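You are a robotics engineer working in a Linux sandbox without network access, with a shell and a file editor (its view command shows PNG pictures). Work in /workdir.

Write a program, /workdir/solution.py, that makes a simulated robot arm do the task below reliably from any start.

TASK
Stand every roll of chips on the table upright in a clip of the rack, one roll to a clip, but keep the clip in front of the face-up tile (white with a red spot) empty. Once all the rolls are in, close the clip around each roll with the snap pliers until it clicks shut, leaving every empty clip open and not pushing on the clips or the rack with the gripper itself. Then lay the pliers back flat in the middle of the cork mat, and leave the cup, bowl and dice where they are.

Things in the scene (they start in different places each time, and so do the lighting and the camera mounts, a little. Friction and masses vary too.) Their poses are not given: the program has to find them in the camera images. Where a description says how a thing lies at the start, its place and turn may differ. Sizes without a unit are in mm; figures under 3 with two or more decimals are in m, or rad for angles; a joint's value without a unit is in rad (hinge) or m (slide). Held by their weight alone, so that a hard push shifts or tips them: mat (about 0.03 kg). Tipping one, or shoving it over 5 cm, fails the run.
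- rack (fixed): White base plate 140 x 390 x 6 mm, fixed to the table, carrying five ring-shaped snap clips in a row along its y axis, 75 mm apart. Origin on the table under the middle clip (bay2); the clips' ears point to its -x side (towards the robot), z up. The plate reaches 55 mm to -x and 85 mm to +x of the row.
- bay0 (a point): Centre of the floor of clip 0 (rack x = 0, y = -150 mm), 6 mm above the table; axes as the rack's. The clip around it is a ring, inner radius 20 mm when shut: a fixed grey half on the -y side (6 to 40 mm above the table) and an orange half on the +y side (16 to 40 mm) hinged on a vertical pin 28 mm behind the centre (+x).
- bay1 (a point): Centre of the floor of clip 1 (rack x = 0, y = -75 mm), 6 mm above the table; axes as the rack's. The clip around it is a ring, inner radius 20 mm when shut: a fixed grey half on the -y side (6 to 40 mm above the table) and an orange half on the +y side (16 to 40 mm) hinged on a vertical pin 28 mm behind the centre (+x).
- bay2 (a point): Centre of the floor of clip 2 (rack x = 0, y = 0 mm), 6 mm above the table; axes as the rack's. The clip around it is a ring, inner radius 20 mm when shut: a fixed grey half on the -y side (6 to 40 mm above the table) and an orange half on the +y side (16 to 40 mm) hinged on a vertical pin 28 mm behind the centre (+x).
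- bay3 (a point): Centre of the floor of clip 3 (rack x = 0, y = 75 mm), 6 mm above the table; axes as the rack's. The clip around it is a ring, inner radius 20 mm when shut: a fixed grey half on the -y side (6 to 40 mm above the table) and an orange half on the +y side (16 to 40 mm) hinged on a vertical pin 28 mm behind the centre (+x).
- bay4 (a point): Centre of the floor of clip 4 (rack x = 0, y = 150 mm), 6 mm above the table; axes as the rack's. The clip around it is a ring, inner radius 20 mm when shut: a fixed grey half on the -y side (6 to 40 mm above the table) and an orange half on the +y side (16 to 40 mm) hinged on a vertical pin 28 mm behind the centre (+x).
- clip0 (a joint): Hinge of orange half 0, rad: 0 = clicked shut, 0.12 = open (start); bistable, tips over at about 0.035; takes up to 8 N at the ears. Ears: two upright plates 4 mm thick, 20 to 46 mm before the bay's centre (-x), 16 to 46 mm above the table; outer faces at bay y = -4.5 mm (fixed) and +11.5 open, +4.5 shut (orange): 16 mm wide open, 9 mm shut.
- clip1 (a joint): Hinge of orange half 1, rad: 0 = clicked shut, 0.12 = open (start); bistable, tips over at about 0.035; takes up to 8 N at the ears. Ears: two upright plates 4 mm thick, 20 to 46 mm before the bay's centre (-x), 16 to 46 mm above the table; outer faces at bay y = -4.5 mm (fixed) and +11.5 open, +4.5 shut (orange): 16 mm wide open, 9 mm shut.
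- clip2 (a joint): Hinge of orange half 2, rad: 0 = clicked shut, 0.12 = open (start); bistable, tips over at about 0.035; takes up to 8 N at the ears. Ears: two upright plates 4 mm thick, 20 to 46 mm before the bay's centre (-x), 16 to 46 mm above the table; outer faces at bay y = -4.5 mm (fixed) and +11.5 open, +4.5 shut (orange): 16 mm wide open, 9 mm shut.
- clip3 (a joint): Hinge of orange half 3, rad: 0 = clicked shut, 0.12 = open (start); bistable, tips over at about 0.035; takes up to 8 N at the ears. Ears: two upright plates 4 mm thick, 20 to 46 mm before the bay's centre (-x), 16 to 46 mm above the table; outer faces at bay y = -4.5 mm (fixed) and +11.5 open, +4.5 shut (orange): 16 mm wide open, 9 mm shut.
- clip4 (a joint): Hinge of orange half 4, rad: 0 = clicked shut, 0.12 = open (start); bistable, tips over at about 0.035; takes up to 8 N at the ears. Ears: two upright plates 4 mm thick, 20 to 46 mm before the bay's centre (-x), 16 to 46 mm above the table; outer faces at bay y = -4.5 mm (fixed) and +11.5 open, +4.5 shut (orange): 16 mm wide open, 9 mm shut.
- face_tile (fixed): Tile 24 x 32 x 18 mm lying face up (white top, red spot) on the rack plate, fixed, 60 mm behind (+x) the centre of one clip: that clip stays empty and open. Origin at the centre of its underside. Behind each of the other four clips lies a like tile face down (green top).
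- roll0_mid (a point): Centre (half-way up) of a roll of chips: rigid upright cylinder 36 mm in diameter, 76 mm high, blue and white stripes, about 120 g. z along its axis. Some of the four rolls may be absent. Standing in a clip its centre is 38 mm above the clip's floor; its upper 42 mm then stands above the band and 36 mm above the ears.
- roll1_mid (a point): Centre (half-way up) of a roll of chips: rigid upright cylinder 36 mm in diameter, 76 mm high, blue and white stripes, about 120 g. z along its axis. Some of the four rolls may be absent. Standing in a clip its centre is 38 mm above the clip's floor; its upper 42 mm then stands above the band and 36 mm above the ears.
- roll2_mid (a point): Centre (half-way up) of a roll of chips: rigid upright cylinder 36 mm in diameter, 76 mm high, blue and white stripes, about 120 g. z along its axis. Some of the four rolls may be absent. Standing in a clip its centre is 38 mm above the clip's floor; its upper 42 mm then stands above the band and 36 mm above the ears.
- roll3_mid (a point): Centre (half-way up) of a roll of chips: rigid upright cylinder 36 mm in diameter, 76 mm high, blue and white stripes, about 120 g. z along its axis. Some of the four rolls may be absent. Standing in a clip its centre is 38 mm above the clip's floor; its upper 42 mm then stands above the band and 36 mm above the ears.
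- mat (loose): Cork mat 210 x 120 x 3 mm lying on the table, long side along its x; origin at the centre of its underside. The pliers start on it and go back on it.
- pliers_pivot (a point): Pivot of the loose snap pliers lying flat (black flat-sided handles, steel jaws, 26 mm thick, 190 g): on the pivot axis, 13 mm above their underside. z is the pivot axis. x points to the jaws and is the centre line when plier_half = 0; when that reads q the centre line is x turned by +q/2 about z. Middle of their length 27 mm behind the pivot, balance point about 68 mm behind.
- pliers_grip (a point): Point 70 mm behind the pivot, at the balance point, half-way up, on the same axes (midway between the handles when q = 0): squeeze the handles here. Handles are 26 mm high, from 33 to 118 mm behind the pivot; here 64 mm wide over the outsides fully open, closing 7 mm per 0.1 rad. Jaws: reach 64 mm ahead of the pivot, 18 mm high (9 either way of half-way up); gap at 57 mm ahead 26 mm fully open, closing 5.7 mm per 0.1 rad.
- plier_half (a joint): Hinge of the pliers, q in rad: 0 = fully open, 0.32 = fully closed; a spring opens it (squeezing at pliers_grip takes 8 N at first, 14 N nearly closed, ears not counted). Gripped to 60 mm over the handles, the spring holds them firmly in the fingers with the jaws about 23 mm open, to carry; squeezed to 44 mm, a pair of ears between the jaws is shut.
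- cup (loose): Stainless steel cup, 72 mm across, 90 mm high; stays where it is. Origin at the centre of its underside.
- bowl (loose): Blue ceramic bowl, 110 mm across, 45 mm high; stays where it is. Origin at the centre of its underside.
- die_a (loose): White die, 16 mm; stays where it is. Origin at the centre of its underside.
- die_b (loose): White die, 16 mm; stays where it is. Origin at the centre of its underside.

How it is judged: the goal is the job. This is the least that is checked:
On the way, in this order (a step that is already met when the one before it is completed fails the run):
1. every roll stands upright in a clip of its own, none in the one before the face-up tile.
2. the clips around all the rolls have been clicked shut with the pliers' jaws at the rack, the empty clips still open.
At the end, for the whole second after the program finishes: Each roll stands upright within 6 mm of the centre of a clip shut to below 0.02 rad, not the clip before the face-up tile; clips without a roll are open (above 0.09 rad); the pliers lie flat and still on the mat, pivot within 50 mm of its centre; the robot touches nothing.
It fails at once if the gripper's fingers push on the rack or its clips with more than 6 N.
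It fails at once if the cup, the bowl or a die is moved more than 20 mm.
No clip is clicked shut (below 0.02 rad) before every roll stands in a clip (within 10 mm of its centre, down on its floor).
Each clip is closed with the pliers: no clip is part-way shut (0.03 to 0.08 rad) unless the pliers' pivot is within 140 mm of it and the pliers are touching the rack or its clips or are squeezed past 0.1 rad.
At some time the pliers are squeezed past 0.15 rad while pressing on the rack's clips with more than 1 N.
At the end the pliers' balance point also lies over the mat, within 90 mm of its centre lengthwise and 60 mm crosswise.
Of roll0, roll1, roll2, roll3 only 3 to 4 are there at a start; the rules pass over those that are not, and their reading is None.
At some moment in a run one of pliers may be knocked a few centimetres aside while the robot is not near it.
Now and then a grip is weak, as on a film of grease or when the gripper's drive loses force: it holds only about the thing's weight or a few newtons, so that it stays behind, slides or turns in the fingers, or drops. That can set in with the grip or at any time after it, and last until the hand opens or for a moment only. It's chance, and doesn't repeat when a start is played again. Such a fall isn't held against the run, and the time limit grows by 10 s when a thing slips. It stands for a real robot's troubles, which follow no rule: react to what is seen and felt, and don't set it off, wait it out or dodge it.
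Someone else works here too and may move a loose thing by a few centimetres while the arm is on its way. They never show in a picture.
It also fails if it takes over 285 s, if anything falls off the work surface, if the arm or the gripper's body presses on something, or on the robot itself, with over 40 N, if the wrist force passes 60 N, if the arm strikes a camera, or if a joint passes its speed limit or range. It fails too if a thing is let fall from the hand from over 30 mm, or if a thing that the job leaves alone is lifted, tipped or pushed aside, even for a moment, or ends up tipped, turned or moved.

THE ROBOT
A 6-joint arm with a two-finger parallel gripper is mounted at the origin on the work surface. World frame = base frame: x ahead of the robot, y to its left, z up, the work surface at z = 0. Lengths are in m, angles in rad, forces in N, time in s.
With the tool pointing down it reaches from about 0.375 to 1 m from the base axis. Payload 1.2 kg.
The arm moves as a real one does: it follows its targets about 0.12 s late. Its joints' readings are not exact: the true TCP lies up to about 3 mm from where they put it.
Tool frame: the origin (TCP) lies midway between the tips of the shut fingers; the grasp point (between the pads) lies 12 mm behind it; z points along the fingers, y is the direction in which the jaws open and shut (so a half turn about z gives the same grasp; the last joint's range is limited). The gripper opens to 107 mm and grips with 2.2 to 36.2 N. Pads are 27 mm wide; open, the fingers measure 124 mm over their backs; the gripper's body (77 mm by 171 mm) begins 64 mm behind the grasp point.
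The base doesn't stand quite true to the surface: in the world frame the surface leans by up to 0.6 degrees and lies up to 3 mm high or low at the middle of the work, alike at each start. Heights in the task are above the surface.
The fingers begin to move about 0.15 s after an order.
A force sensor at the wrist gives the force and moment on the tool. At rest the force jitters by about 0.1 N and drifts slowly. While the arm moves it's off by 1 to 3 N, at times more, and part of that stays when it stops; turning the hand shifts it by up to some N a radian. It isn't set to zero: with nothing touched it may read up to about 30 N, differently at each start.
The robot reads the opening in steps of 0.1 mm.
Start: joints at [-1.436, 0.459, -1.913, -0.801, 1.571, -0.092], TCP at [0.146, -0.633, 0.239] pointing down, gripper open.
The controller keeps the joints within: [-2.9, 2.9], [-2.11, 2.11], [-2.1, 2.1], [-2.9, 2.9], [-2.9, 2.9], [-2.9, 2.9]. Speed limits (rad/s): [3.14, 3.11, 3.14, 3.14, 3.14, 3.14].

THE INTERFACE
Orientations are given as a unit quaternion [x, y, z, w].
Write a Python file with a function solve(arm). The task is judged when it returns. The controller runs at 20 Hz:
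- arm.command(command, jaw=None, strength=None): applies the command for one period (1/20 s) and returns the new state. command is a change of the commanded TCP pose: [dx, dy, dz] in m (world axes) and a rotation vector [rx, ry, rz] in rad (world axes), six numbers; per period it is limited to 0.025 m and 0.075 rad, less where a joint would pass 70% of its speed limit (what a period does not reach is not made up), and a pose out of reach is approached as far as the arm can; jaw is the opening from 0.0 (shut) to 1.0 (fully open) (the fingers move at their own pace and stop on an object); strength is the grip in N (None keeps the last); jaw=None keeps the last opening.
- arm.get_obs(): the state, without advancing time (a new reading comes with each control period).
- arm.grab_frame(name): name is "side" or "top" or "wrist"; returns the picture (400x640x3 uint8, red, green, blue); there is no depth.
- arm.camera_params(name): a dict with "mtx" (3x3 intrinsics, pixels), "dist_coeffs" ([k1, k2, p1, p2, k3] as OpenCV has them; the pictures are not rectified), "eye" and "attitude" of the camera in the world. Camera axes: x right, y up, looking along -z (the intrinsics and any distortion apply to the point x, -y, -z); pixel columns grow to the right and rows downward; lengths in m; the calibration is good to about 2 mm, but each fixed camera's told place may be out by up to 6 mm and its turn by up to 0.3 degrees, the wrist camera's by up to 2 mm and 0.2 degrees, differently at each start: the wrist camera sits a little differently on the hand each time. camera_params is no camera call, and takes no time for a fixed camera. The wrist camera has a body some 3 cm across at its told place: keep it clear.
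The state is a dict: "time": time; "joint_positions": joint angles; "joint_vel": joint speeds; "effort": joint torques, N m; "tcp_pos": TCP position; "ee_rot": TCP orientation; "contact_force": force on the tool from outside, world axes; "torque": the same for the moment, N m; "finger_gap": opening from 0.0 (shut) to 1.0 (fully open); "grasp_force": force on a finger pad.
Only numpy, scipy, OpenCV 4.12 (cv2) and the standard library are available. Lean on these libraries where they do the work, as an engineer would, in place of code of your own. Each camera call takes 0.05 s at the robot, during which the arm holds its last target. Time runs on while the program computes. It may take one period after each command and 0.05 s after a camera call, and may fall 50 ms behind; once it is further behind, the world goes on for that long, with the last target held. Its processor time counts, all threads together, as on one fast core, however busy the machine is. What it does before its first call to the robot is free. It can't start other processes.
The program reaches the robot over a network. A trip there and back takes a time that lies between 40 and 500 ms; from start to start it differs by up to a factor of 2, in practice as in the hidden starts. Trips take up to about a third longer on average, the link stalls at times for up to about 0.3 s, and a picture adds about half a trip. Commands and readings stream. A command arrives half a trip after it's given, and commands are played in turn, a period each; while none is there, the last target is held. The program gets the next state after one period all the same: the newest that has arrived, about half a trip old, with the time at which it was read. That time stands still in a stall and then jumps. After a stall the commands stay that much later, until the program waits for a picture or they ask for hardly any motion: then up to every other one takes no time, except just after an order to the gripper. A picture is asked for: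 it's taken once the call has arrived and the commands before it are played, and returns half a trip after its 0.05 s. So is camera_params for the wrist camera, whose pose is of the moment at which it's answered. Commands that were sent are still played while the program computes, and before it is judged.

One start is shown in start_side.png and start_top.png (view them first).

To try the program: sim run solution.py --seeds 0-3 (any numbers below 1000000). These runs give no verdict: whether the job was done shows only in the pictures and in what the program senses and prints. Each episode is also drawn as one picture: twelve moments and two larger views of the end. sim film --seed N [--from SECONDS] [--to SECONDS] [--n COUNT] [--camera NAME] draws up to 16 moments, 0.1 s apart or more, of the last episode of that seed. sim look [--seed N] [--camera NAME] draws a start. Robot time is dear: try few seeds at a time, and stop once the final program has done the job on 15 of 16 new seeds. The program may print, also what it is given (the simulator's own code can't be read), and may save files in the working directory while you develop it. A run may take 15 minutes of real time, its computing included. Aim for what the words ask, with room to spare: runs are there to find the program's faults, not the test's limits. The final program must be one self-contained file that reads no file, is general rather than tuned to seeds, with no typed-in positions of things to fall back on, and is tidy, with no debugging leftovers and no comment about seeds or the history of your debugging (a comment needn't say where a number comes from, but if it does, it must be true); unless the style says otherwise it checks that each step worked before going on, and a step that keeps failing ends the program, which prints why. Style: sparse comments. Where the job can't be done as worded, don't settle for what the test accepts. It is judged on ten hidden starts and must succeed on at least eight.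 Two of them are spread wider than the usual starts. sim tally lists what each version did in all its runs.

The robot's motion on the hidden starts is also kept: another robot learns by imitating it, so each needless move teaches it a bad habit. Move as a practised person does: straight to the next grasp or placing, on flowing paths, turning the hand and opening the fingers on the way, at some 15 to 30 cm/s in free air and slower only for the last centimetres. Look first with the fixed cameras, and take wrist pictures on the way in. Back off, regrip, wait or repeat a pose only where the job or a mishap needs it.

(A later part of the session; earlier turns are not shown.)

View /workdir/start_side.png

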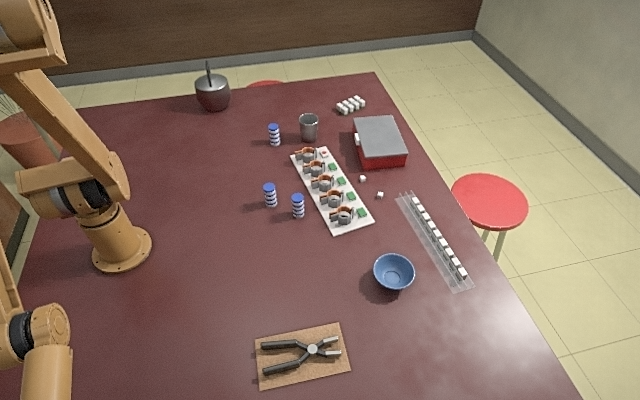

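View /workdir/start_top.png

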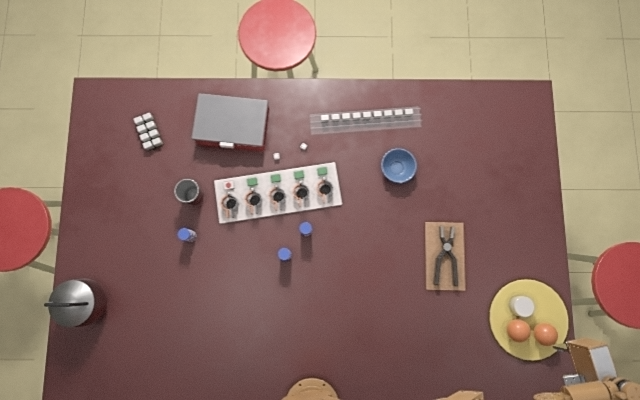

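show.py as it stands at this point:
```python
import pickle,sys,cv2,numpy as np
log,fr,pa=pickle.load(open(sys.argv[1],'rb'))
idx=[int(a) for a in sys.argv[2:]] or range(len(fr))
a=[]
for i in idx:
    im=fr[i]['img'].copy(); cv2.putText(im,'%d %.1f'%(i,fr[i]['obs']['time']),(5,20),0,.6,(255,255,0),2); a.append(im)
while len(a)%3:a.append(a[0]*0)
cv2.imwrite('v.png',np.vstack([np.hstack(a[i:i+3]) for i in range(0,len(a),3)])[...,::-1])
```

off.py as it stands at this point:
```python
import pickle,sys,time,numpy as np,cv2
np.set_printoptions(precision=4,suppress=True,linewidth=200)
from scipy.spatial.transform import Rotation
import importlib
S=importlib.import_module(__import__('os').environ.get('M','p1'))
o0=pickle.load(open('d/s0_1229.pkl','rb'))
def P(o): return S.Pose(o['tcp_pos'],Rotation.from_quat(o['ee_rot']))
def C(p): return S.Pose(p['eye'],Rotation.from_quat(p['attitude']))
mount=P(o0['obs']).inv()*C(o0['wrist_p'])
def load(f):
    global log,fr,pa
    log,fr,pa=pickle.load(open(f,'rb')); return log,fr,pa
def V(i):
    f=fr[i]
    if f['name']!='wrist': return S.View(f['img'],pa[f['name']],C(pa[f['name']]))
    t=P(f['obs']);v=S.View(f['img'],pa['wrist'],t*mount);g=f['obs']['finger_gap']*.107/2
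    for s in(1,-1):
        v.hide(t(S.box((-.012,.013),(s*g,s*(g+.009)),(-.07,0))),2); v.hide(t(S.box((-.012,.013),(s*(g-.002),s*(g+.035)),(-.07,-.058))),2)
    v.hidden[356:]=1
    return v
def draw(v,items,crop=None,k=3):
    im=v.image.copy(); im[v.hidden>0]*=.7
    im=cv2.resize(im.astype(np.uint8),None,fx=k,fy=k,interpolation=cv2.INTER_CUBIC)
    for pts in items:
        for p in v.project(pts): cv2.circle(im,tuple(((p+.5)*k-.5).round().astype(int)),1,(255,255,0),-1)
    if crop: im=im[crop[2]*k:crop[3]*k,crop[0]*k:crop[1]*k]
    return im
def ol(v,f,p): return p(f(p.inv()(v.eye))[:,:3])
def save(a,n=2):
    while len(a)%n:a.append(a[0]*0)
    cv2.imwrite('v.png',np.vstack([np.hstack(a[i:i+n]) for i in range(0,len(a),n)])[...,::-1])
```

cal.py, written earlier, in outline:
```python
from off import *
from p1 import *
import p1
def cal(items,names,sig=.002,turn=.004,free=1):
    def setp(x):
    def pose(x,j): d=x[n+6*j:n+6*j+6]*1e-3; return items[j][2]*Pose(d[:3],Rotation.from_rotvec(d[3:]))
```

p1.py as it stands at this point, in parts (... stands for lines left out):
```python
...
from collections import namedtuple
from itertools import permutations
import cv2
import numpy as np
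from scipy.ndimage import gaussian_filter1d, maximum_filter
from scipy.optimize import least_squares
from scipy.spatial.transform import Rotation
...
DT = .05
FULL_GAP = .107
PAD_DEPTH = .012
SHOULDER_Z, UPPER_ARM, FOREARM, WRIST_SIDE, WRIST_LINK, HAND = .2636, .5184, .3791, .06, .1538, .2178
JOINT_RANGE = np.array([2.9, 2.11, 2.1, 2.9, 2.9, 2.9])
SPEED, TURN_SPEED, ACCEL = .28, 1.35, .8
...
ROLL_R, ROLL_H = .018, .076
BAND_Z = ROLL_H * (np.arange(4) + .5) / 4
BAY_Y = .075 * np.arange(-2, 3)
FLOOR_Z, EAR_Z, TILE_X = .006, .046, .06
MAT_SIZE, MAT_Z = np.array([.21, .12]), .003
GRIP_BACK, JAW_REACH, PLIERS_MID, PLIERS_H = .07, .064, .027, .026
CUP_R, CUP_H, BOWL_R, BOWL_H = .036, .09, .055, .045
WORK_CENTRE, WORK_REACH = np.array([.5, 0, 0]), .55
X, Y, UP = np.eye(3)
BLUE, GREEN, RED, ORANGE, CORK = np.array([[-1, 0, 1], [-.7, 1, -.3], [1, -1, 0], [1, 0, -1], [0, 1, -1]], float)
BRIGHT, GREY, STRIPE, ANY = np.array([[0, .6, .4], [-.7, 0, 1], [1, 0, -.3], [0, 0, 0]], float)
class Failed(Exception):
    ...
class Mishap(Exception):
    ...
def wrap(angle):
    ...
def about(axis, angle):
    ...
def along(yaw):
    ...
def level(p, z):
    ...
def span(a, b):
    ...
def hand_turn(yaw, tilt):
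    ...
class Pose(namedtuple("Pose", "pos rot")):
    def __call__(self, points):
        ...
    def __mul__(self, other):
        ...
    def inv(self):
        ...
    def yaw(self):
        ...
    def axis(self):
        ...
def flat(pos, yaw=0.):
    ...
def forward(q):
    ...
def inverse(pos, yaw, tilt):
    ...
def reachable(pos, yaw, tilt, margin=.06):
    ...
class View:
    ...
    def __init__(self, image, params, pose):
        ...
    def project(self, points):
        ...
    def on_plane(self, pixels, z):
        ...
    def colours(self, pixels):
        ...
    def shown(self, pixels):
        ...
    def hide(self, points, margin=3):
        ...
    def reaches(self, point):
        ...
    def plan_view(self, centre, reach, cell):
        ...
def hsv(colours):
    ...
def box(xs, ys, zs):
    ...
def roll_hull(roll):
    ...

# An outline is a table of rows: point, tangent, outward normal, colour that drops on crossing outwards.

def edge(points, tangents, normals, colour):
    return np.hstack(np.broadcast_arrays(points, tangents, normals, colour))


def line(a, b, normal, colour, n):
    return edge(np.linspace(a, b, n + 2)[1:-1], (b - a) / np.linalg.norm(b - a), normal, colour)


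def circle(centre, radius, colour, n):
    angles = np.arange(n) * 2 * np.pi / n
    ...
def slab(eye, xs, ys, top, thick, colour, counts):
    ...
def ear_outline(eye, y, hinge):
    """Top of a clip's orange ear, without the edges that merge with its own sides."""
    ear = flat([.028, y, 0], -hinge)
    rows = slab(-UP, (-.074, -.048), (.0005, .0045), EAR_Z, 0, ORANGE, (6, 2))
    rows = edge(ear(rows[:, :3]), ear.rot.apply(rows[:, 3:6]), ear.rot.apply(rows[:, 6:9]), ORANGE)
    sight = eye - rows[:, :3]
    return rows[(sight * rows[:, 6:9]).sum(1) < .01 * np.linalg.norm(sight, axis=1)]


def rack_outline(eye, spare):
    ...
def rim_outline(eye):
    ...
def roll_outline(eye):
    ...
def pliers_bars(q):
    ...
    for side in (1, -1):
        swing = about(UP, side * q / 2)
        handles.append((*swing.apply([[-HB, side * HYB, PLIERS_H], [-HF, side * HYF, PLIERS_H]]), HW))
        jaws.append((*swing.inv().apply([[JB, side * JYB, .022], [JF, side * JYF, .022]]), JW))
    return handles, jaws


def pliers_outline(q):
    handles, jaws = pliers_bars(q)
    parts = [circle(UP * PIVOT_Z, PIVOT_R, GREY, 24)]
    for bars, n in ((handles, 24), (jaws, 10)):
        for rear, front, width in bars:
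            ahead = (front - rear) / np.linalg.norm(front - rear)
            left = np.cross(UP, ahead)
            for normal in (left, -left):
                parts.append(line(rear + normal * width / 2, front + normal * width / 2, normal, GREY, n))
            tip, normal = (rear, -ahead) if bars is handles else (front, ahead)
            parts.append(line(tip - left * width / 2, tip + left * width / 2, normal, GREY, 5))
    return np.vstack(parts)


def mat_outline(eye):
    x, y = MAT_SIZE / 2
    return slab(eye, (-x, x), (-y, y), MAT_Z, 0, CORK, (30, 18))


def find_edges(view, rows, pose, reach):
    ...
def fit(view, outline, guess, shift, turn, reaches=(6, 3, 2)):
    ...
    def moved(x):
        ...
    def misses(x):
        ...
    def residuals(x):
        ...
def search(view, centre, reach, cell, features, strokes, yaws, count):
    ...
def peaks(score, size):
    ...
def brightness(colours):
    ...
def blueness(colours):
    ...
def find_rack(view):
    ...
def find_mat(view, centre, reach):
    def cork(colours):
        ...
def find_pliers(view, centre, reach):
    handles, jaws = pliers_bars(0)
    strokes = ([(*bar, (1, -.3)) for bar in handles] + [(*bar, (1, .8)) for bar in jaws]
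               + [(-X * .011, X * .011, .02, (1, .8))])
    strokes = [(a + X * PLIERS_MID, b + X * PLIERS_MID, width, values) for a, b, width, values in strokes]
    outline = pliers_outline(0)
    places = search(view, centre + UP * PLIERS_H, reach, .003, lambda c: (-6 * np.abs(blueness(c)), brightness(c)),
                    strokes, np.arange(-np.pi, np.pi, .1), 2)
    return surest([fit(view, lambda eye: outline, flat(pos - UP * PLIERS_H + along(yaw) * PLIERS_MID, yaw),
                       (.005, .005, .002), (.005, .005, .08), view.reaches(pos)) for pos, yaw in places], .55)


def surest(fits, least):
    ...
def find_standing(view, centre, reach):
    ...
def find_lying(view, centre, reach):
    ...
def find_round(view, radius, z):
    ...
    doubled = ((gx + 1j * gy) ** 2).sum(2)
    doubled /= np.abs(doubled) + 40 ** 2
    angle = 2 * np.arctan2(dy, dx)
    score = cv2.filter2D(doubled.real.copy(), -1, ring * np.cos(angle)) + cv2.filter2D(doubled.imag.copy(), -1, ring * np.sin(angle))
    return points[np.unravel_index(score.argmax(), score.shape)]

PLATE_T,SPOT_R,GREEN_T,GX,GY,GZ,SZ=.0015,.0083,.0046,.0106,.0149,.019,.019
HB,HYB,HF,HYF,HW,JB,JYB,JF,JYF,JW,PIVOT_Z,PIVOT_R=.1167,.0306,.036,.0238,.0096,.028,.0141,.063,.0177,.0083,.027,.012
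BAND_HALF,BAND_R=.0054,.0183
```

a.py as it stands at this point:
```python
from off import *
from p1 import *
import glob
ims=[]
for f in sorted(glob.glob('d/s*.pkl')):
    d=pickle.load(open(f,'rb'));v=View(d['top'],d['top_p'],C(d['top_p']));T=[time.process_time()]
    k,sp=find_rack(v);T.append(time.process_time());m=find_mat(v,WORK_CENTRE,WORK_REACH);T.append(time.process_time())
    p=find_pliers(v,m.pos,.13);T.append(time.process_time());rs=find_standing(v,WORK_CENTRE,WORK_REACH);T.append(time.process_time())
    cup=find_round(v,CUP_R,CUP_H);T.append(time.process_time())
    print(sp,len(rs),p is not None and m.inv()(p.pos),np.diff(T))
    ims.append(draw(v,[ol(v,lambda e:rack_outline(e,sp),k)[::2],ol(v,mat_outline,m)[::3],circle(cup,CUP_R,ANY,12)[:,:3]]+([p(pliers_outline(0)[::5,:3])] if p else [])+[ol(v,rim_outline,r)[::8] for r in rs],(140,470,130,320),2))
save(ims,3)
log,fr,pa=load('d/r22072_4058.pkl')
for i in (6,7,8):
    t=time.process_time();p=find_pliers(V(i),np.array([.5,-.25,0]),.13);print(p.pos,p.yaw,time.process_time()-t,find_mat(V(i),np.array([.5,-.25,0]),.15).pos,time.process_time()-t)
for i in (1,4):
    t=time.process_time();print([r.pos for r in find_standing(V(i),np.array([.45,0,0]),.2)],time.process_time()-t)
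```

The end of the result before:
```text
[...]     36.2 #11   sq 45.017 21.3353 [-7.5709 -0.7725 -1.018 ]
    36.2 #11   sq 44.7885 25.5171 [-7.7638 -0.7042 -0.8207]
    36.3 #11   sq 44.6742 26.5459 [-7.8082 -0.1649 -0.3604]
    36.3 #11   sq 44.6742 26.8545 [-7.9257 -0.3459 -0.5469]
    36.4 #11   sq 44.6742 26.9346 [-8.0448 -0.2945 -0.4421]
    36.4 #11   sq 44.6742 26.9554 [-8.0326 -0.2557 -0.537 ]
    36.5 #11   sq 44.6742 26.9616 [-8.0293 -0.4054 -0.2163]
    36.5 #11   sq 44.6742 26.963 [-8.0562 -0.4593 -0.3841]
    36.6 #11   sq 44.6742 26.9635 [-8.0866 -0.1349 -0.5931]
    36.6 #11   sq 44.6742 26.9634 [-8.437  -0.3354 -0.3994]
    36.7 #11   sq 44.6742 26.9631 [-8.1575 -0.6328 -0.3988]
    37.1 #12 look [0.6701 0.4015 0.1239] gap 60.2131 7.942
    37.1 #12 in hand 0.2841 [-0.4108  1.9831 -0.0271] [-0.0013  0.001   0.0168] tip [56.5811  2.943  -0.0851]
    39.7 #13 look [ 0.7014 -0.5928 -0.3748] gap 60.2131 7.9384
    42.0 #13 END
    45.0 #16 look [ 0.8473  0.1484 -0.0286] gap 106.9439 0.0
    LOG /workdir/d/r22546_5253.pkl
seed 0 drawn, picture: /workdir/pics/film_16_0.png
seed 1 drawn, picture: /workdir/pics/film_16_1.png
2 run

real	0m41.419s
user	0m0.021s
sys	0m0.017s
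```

```bash
cd /workdir; python3 show.py d/r22546_5253.pkl 2 6 8 9 10 11 13 14 16; cp v.png v1.png;  python3 show.py d/r22530_5251.pkl 6 7 8; python3 - <<'E'
from off import *
log,fr,pa=load('d/r22530_5251.pkl')
for l in log[fr[5]['i']+18:fr[5]['i']+46]: o=l[3];print(round(o['time'],2),l[1],o['tcp_pos'],round(o['finger_gap']*107,1),round(o['grasp_force'],1),o['contact_force'])
E
```

View /workdir/v1.png

View /workdir/v.png

```text
18.26 None [0.4727 0.1715 0.0523] 54.0 0.0 [ 12.6413   8.989  -28.2615]
18.31 None [0.4728 0.1715 0.0514] 54.0 0.0 [ 13.0371   8.8809 -27.7475]
18.36 None [0.4729 0.1715 0.0512] 54.0 0.0 [ 12.9823   9.0749 -27.6648]
18.41 None [0.4729 0.1715 0.0511] 54.0 0.0 [ 12.9852   8.9629 -27.7262]
18.46 None [0.473  0.1715 0.0511] 50.6 0.0 [ 12.8602   9.0011 -27.8587]
18.51 None [0.473  0.1715 0.0511] 42.5 0.0 [ 12.8795   9.1573 -27.6533]
18.56 None [0.473  0.1715 0.0511] 35.8 14.0 [ 12.6069   9.0251 -27.1525]
18.61 None [0.473  0.1715 0.0511] 35.8 13.9 [ 12.7248   8.8454 -26.8365]
18.66 None [0.473  0.1715 0.0511] 35.8 13.9 [ 13.134    9.0807 -27.3513]
18.71 None [0.473  0.1715 0.0511] 35.8 13.9 [ 12.9701   9.2343 -26.852 ]
18.76 None [0.473  0.1716 0.0511] 35.9 9.4 [ 12.9447   9.3716 -27.8433]
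18.81 None [0.473  0.1716 0.0511] 35.9 7.9 [ 13.1034   9.6053 -28.3623]
18.86 None [0.4729 0.1716 0.0517] 35.9 7.7 [ 13.1185  10.206  -29.2601]
18.91 None [0.4725 0.1715 0.0539] 35.9 7.7 [ 13.5971   9.2753 -29.3137]
18.96 None [0.4722 0.1714 0.058 ] 35.9 7.7 [ 13.1669  10.0786 -29.3203]
19.01 None [0.4719 0.1713 0.0643] 35.8 7.7 [ 12.3319   8.2208 -30.4019]
19.06 None [0.4721 0.1712 0.0727] 35.5 7.6 [ 11.9869   8.6441 -28.9529]
19.11 None [0.4732 0.1711 0.0829] 21.3 0.0 [ 11.3913   8.2398 -28.3304]
19.16 None [0.4757 0.1708 0.0942] 7.4 0.0 [ 10.3668   8.9236 -27.0177]
19.21 None [0.48   0.1701 0.1055] 2.6 0.0 [ 11.0188   9.5725 -26.1753]
19.26 None [0.4865 0.1689 0.1157] 0.9 0.0 [ 10.3251   9.2256 -27.3045]
19.31 None [0.4932 0.1675 0.1229] 0.5 0.0 [ 12.5111   8.6164 -26.66  ]
19.36 None [0.4967 0.1664 0.1262] 0.5 0.0 [ 13.1418   8.418  -28.9953]
19.41 None [0.4975 0.1658 0.1278] 0.5 0.0 [ 12.9659   9.088  -28.5496]
19.46 None [0.4974 0.1654 0.1297] 0.5 0.0 [ 12.2855   9.6261 -28.595 ]
19.51 None [0.4976 0.1651 0.1333] 0.5 0.0 [ 12.8399   8.9812 -28.3175]
19.56 None [0.499  0.1641 0.139 ] 0.5 0.0 [ 12.7401   8.9878 -28.8782]
19.61 None [0.5023 0.1618 0.1459] 0.5 0.0 [ 12.8093  11.0263 -29.3368]
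```

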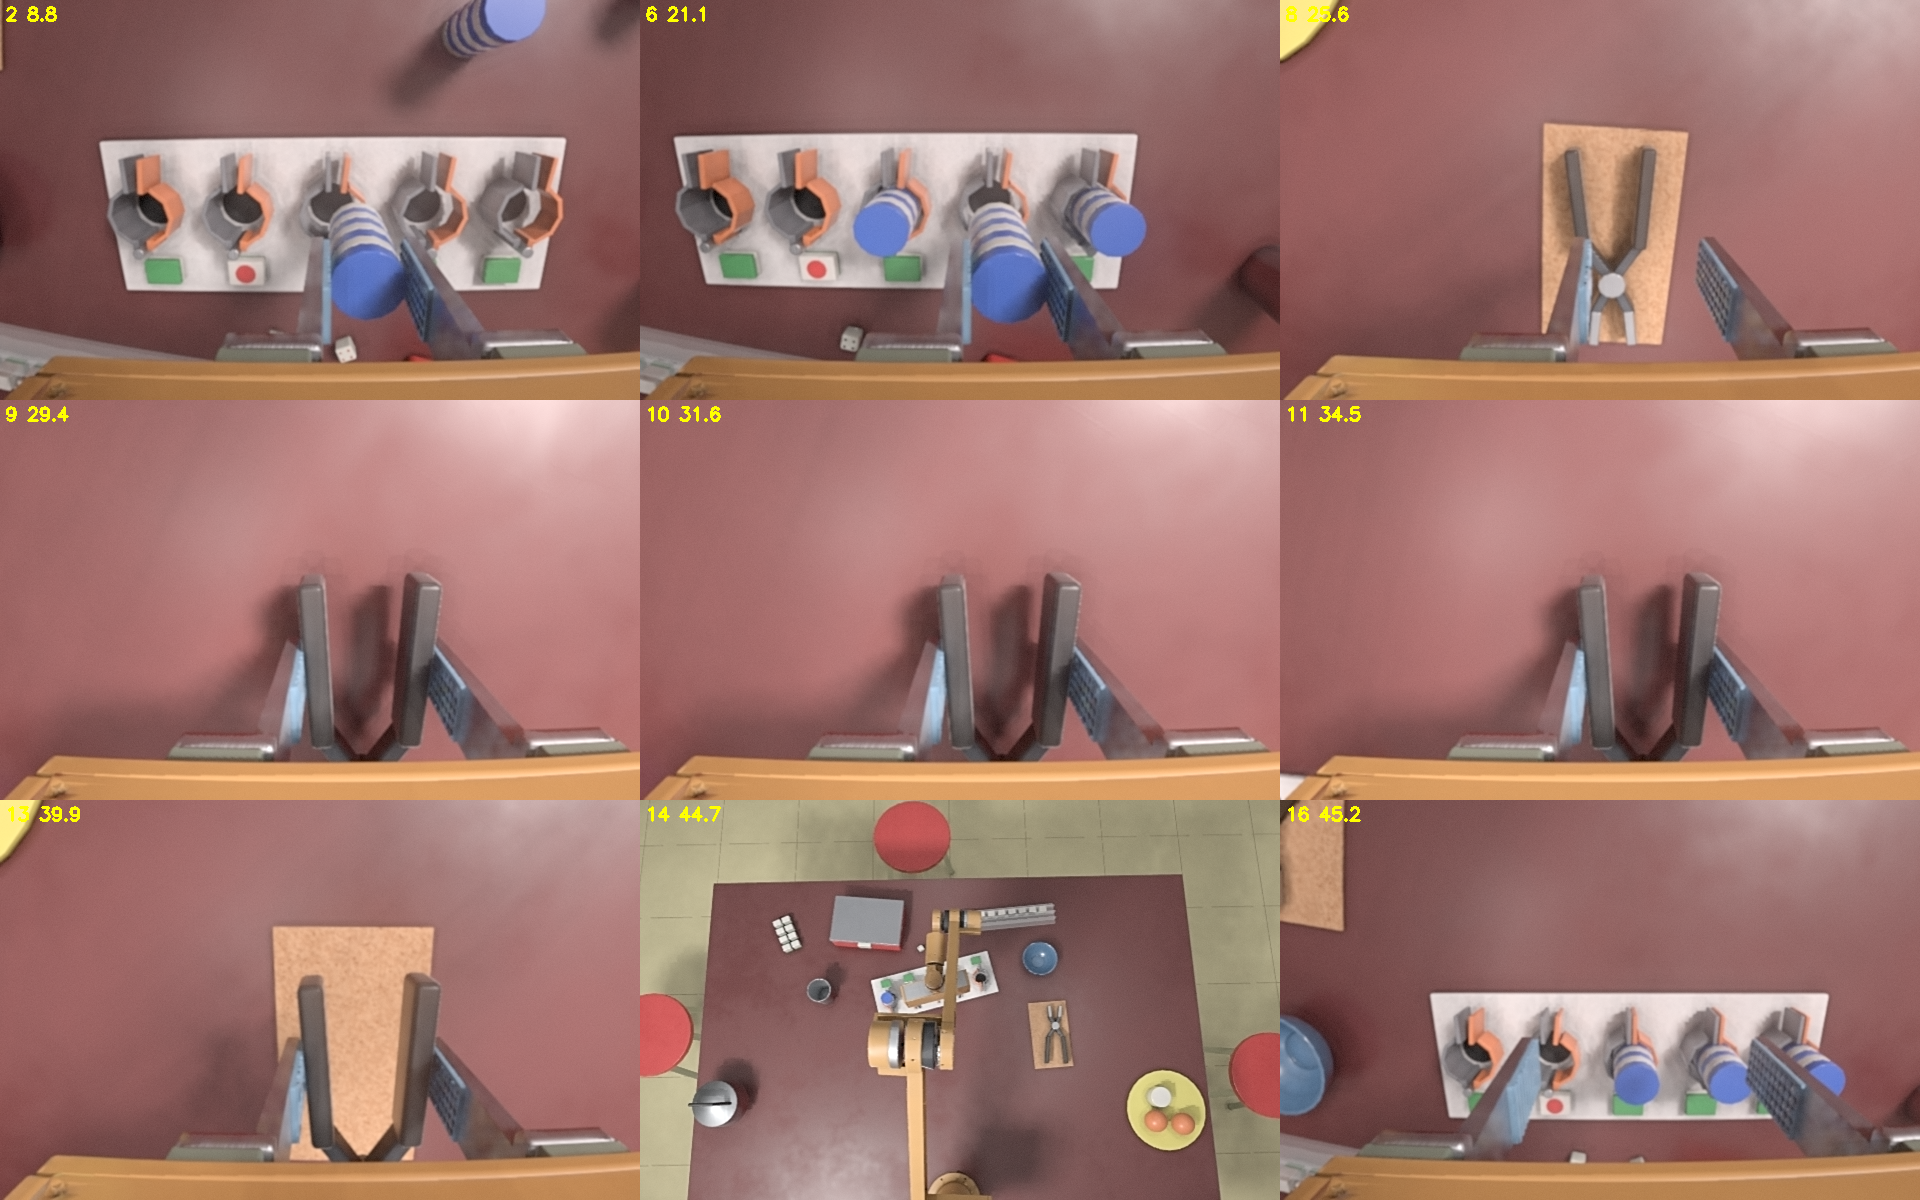

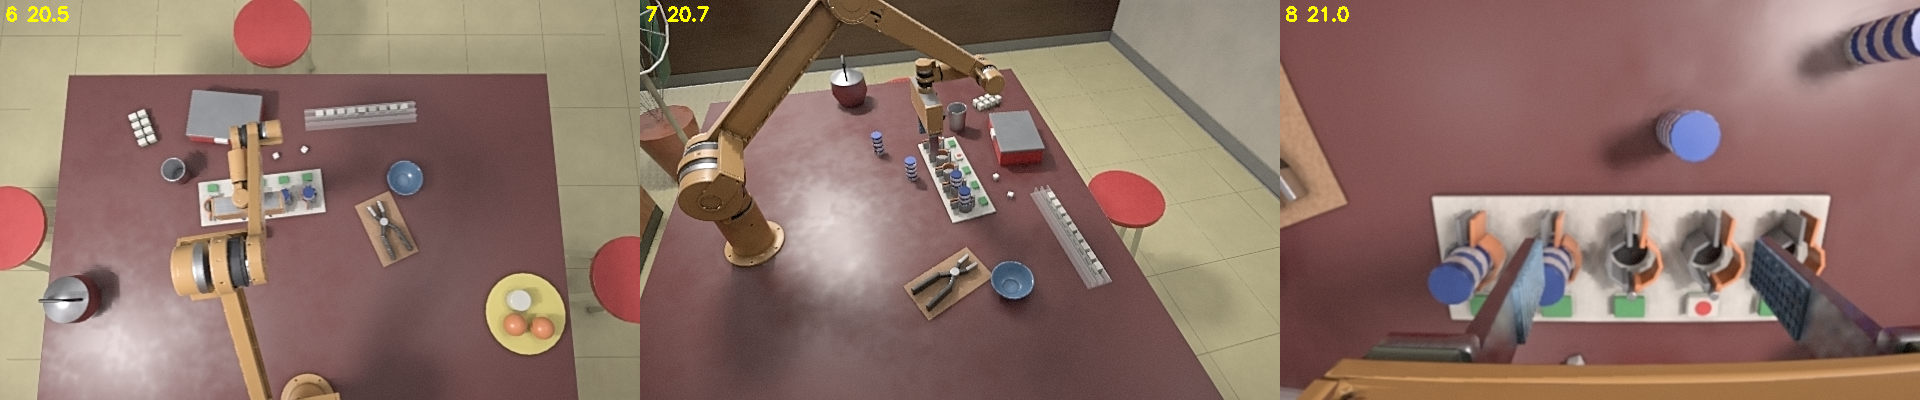

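```bash
cd /workdir; cat > a.py <<'E'
from off import *
from p1 import *
for f in('d/r22530_5251.pkl','d/r22546_5253.pkl'):
  log,fr,pa=load(f)
  for k in (1,3,4):
    i=fr[k]['i'];print(k)
    for o in [l[3] for l in log[i-2:i]]+[fr[k]['obs']]+[l[3] for l in log[i:i+3]]:
        r=P(o).rot;print('  ',round(o['time'],3),(o['tcp_pos']-fr[k]['obs']['tcp_pos'])*1e3,r.apply(UP))
ims=[]
for i in (9,11,13):
  v=V(i);t=P(fr[i]['obs']);g=t*Pose(np.array([-.07,-.0018,.006]),about(Y,np.pi))
  for col in (ANY,BLUE):
    o=pliers_outline(.073);o[:,9:]=col
    p,s=fit(v,lambda e:o,g,(.003,.001,.001),(.005,.02,.02),(6,3,2));d=g.inv()*p;print(i,s,d.pos*1e3,d.rot.as_rotvec())
    ims.append(draw(v,[p(o[:,:3])],(270,470,160,370),3))
cv2.imwrite('v.png',np.vstack([np.hstack(ims[0::2]),np.hstack(ims[1::2])])[...,::-1])
E
python3 a.py
```

View /workdir/v.png

```text
1
   5.358 [ 1.8269 -4.5432 -0.3557] [ 0.0114 -0.0267 -0.9996]
   5.408 [ 0.92   -2.1726 -0.385 ] [ 0.0057 -0.0194 -0.9998]
   5.617 [0. 0. 0.] [ 0.0004 -0.0116 -0.9999]
   5.667 [-0.0272  0.0393  0.0236] [ 0.0003 -0.0114 -0.9999]
   5.717 [-0.0593  0.0671 -0.0078] [ 0.0001 -0.0113 -0.9999]
   5.767 [-0.085   0.0796 -0.0708] [-0.0001 -0.0112 -0.9999]
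3
   11.275 [ 4.0558 -1.4247  2.0341] [ 0.0021 -0.0111 -0.9999]
   11.325 [ 1.938  -0.5654  1.6437] [ 0.0021 -0.0111 -0.9999]
   11.533 [0. 0. 0.] [ 0.0007 -0.0111 -0.9999]
   11.583 [-0.1496  0.0326 -0.2636] [ 0.0002 -0.0111 -0.9999]
   11.633 [-0.2771  0.0771 -0.4623] [-0.0002 -0.0111 -0.9999]
   11.683 [-0.3796  0.1344 -0.5895] [-0.0005 -0.0111 -0.9999]
4
   14.033 [-3.5169 -1.033   3.4575] [ 0.0008 -0.0108 -0.9999]
   14.083 [-1.5685 -0.4896  1.199 ] [-0.0002 -0.0108 -0.9999]
   14.3 [0. 0. 0.] [-0.     -0.0108 -0.9999]
   14.35 [0.1137 0.0767 0.059 ] [ 0.0003 -0.0109 -0.9999]
   14.4 [0.1928 0.1397 0.0832] [ 0.0005 -0.0109 -0.9999]
   14.45 [0.2518 0.1902 0.0522] [ 0.0006 -0.0109 -0.9999]
1
   5.392 [ 0.8495 -3.8447 -0.3308] [ 0.0081 -0.0182 -0.9998]
   5.442 [ 0.4302 -1.737  -0.425 ] [ 0.004  -0.0115 -0.9999]
   5.65 [0. 0. 0.] [ 0.0005 -0.0049 -1.    ]
   5.7 [-0.0303  0.0394  0.0183] [ 0.0004 -0.0047 -1.    ]
   5.75 [-0.0466  0.0574  0.0161] [ 0.0003 -0.0047 -1.    ]
   5.8 [-0.0707  0.0667 -0.0422] [ 0.0002 -0.0046 -1.    ]
3
   11.558 [ 4.2329 -1.4374  1.9338] [ 0.0023 -0.0038 -1.    ]
   11.608 [ 1.9936 -0.3915  1.5243] [ 0.0021 -0.0038 -1.    ]
   11.825 [0. 0. 0.] [ 0.0008 -0.004  -1.    ]
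   11.875 [-0.13   -0.0224 -0.2306] [ 0.0004 -0.004  -1.    ]
   11.925 [-0.2401 -0.0431 -0.4132] [ 0.     -0.0041 -1.    ]
   11.975 [-0.3206 -0.0492 -0.5407] [-0.0002 -0.0041 -1.    ]
4
   14.375 [-3.3854 -1.9697  3.6829] [ 0.001  -0.0041 -1.    ]
   14.425 [-1.5579 -0.6534  1.2922] [ 0.     -0.0043 -1.    ]
   14.633 [0. 0. 0.] [ 0.0001 -0.0043 -1.    ]
   14.683 [0.1294 0.0247 0.0579] [ 0.0004 -0.0042 -1.    ]
   14.733 [0.2126 0.0669 0.0981] [ 0.0006 -0.0041 -1.    ]
   14.783 [0.2819 0.0912 0.1291] [ 0.0008 -0.0041 -1.    ]
9 0.8275862068965517 [ 1.7691  1.7709 -2.3413] [-0.0044 -0.0358  0.01  ]
9 0.46511627906976744 [ 1.1501  1.4716 -1.5627] [-0.0023 -0.0572 -0.0027]
11 0.9186046511627907 [ 4.6125  2.4242 -2.6081] [-0.0055 -0.0448  0.0158]
11 0.5 [ 1.4595  1.9842 -1.6292] [-0.0026 -0.0583  0.0027]
13 0.7441860465116279 [ 0.6965  1.7121 -1.8342] [-0.0037 -0.0394  0.0094]
13 0.5 [ 0.611   1.8671 -1.3016] [-0.0027 -0.0381  0.006 ]
```

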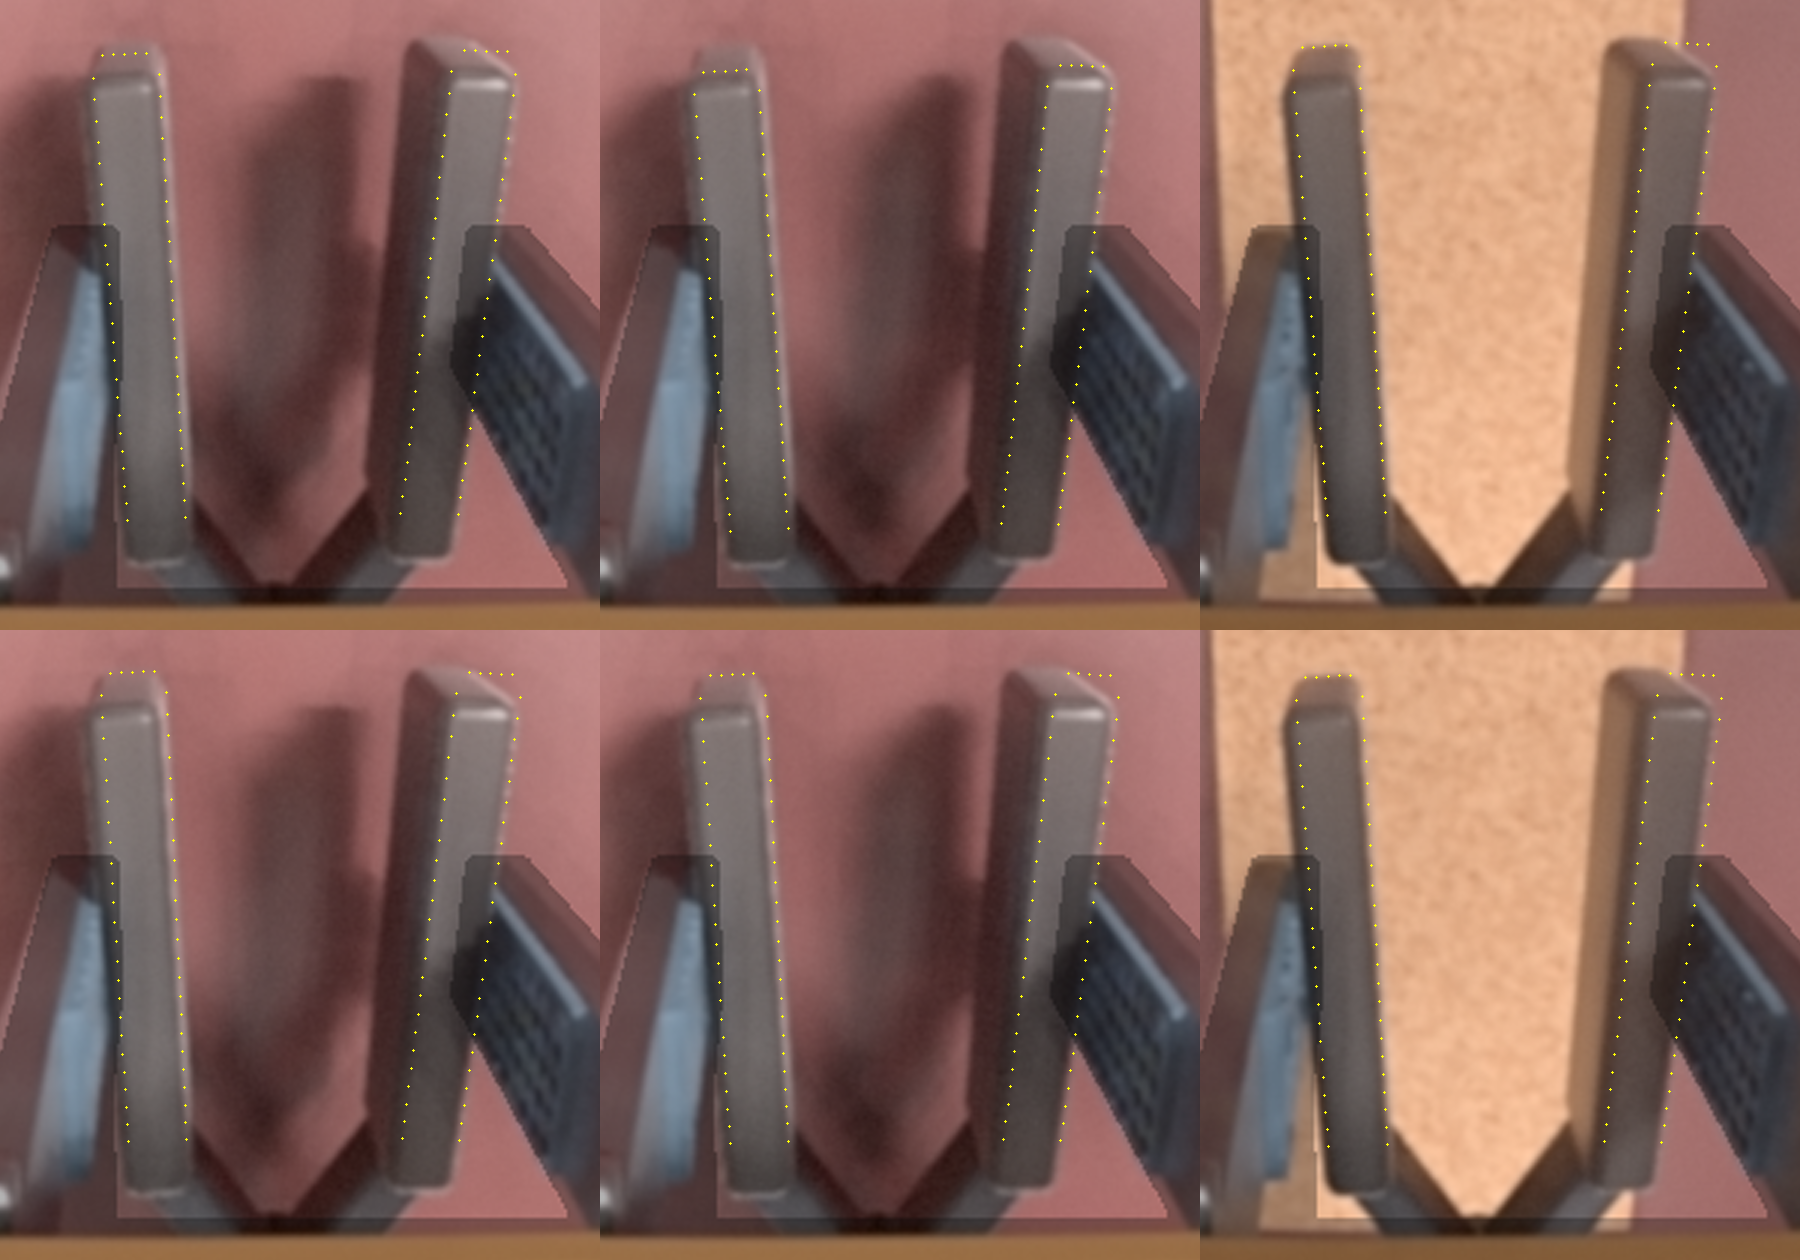

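```bash
cd /workdir; python3 - <<'E'
s=open('p1.py').read()
a=s.index('def pliers_outline');b=s.index('def mat_outline')
s=s[:a]+'''def pliers_outline(eye, q=0.):
    handles, jaws = pliers_bars(q)
    parts = [circle(UP * PIVOT_Z, PIVOT_R, GREY, 24)]
    for bars, thick, colour, counts in ((handles, HT, ANY, (24, 8)), (jaws, 0, GREY, (10, 4))):
        for rear, front, width in bars:
            bar = flat(rear, np.arctan2(*(front - rear)[1::-1]))
            sides = (-width / 2, width / 2)
            rows = slab(bar.inv()(eye), (0, span(rear, front)), sides, 0, thick, colour, counts)
            parts.append(placed(np.r_[rows, line(Y * sides[0], Y * sides[1], -X, colour, counts[1])], bar))
    return np.vstack(parts)


'''+s[b:]
s=s.replace('''def line(a, b,''','''def placed(rows, pose):
    return edge(pose(rows[:, :3]), pose.rot.apply(rows[:, 3:6]), pose.rot.apply(rows[:, 6:9]), rows[:, 9:])


def line(a, b,''')
s=s.replace('''    ear = flat([.028, y, 0], -hinge)
    rows = slab(-UP, (-.074, -.048), (.0005, .0045), EAR_Z, 0, ORANGE, (6, 2))
    rows = edge(ear(rows[:, :3]), ear.rot.apply(rows[:, 3:6]), ear.rot.apply(rows[:, 6:9]), ORANGE)
''','''    rows = placed(slab(eye, (-.074, -.048), (.0005, .0045), EAR_Z, 0, ORANGE, (6, 2)), flat([.028, y, 0], -hinge))
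''')
s=s.replace("    outline = pliers_outline(0)\n","").replace("lambda eye: outline, flat(pos - UP * PLIERS_H","pliers_outline, flat(pos - UP * PLIERS_H")
s=s.replace("HB,HYB,HF,HYF,HW,JB,JYB,JF,JYF,JW,PIVOT_Z,PIVOT_R=.1167,.0306,.036,.0238,.0096,.028,.0141,.063,.0177,.0083,.027,.012","HT,HB,HYB,HF,HYF,HW,JB,JYB,JF,JYF,JW,PIVOT_Z,PIVOT_R=.025,.1165,.031,.0335,.0239,.01,.027,.0141,.064,.0177,.0083,.027,.012")
open('p1.py','w').write(s)
E
cat > a.py <<'E'
from cal import *
it=[]
for f,ii,c in (('d/r22072_4058.pkl',(6,7,8),[.52,-.24,0]),('d/r22546_5253.pkl',(8,),[.5,-.31,0])):
  log,fr,pa=load(f)
  for i in ii:
    v=V(i);m=find_mat(v,np.array(c),.1);p=find_pliers(v,np.array(c),.13);print('mat',m.pos,m.inv()(p.pos),p.pos,p.yaw)
    it.append((v,pliers_outline,flat(level(p.pos,m.pos[2]+.003),p.yaw),.00001))
ims=[]
for i in (9,11,13):
    v=V(i);t=P(fr[i]['obs']);g=t*Pose(np.array([-.07,-.0018,.006]),about(Y,np.pi));f=lambda e:pliers_outline(e,.073)
    p,s=fit(v,f,g,(.004,.001,.002),(.005,.01,.02),(14,6,3,2));d=g.inv()*p;print(i,s,d.pos*1e3,d.rot.as_rotvec())
    it.append((v,f,p,.002))
r=cal(it,'HT,HB,HYB,HF,HYF,HW,JB,JYB,JF,JYF,JW,PIVOT_Z,PIVOT_R'.split(','),turn=.003)
ims=[draw(it[j][0],[ol(it[j][0],it[j][1],r[j])],(250,450,130,370),3) for j in(1,2,3,4,5,6)];save(ims,3)
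E
python3 a.py
```

View /workdir/v.png

```text
mat [ 0.5103 -0.2479 -0.0006] [0.0209 0.0024 0.0016] [ 0.5283 -0.2372  0.001 ] 0.5081907126925034
mat [ 0.51   -0.2477 -0.0013] [0.0221 0.0024 0.0008] [ 0.5291 -0.2363 -0.0006] 0.506758713590066
mat [ 0.5097 -0.2474 -0.0018] [0.0212 0.0022 0.0007] [ 0.5282 -0.2366 -0.001 ] 0.507001967506183
mat [ 0.4902 -0.3193 -0.0023] [0.0266 0.0044 0.0023] [ 0.5165 -0.3132  0.    ] 0.1437344888871441
9 0.8442622950819673 [ 6.5428  1.4268 -5.3125] [-0.0036 -0.0309  0.0064]
11 0.7540983606557377 [ 6.8727  2.2226 -5.185 ] [-0.002  -0.0335  0.0154]
13 0.7213114754098361 [ 4.4064  1.7688 -2.8268] [-0.005  -0.0287  0.0199]
{'HT': 29.03, 'HB': 119.04, 'HYB': 30.87, 'HF': 36.6, 'HYF': 23.9, 'HW': 9.32, 'JB': 24.53, 'JYB': 14.24, 'JF': 60.16, 'JYF': 17.93, 'JW': 8.94, 'PIVOT_Z': 18.58, 'PIVOT_R': 12.19} 0.36372659801967305
[ 0.5308 -0.2357  0.0024] 0.5093607926752675 [-0.0014 -0.0077  1.    ]
[ 0.5313 -0.235   0.0017] 0.5059188781601103 [ 0.0031 -0.0045  1.    ]
[ 0.5319 -0.2347  0.0012] 0.5110287646951814 [-0.0292  0.0083  0.9995]
[ 0.5196 -0.3126  0.0007] 0.14119602238104478 [-0.0054  0.      1.    ]
[0.5289 0.0178 0.0155] 0.2501783167807145 [-0.031   0.0004  0.9995]
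[0.5422 0.0954 0.0151] 0.2565216688934696 [-0.0332 -0.0014  0.9994]
[ 0.5236 -0.3163  0.09  ] 0.08218747077958471 [-0.042  -0.0085  0.9991]
```

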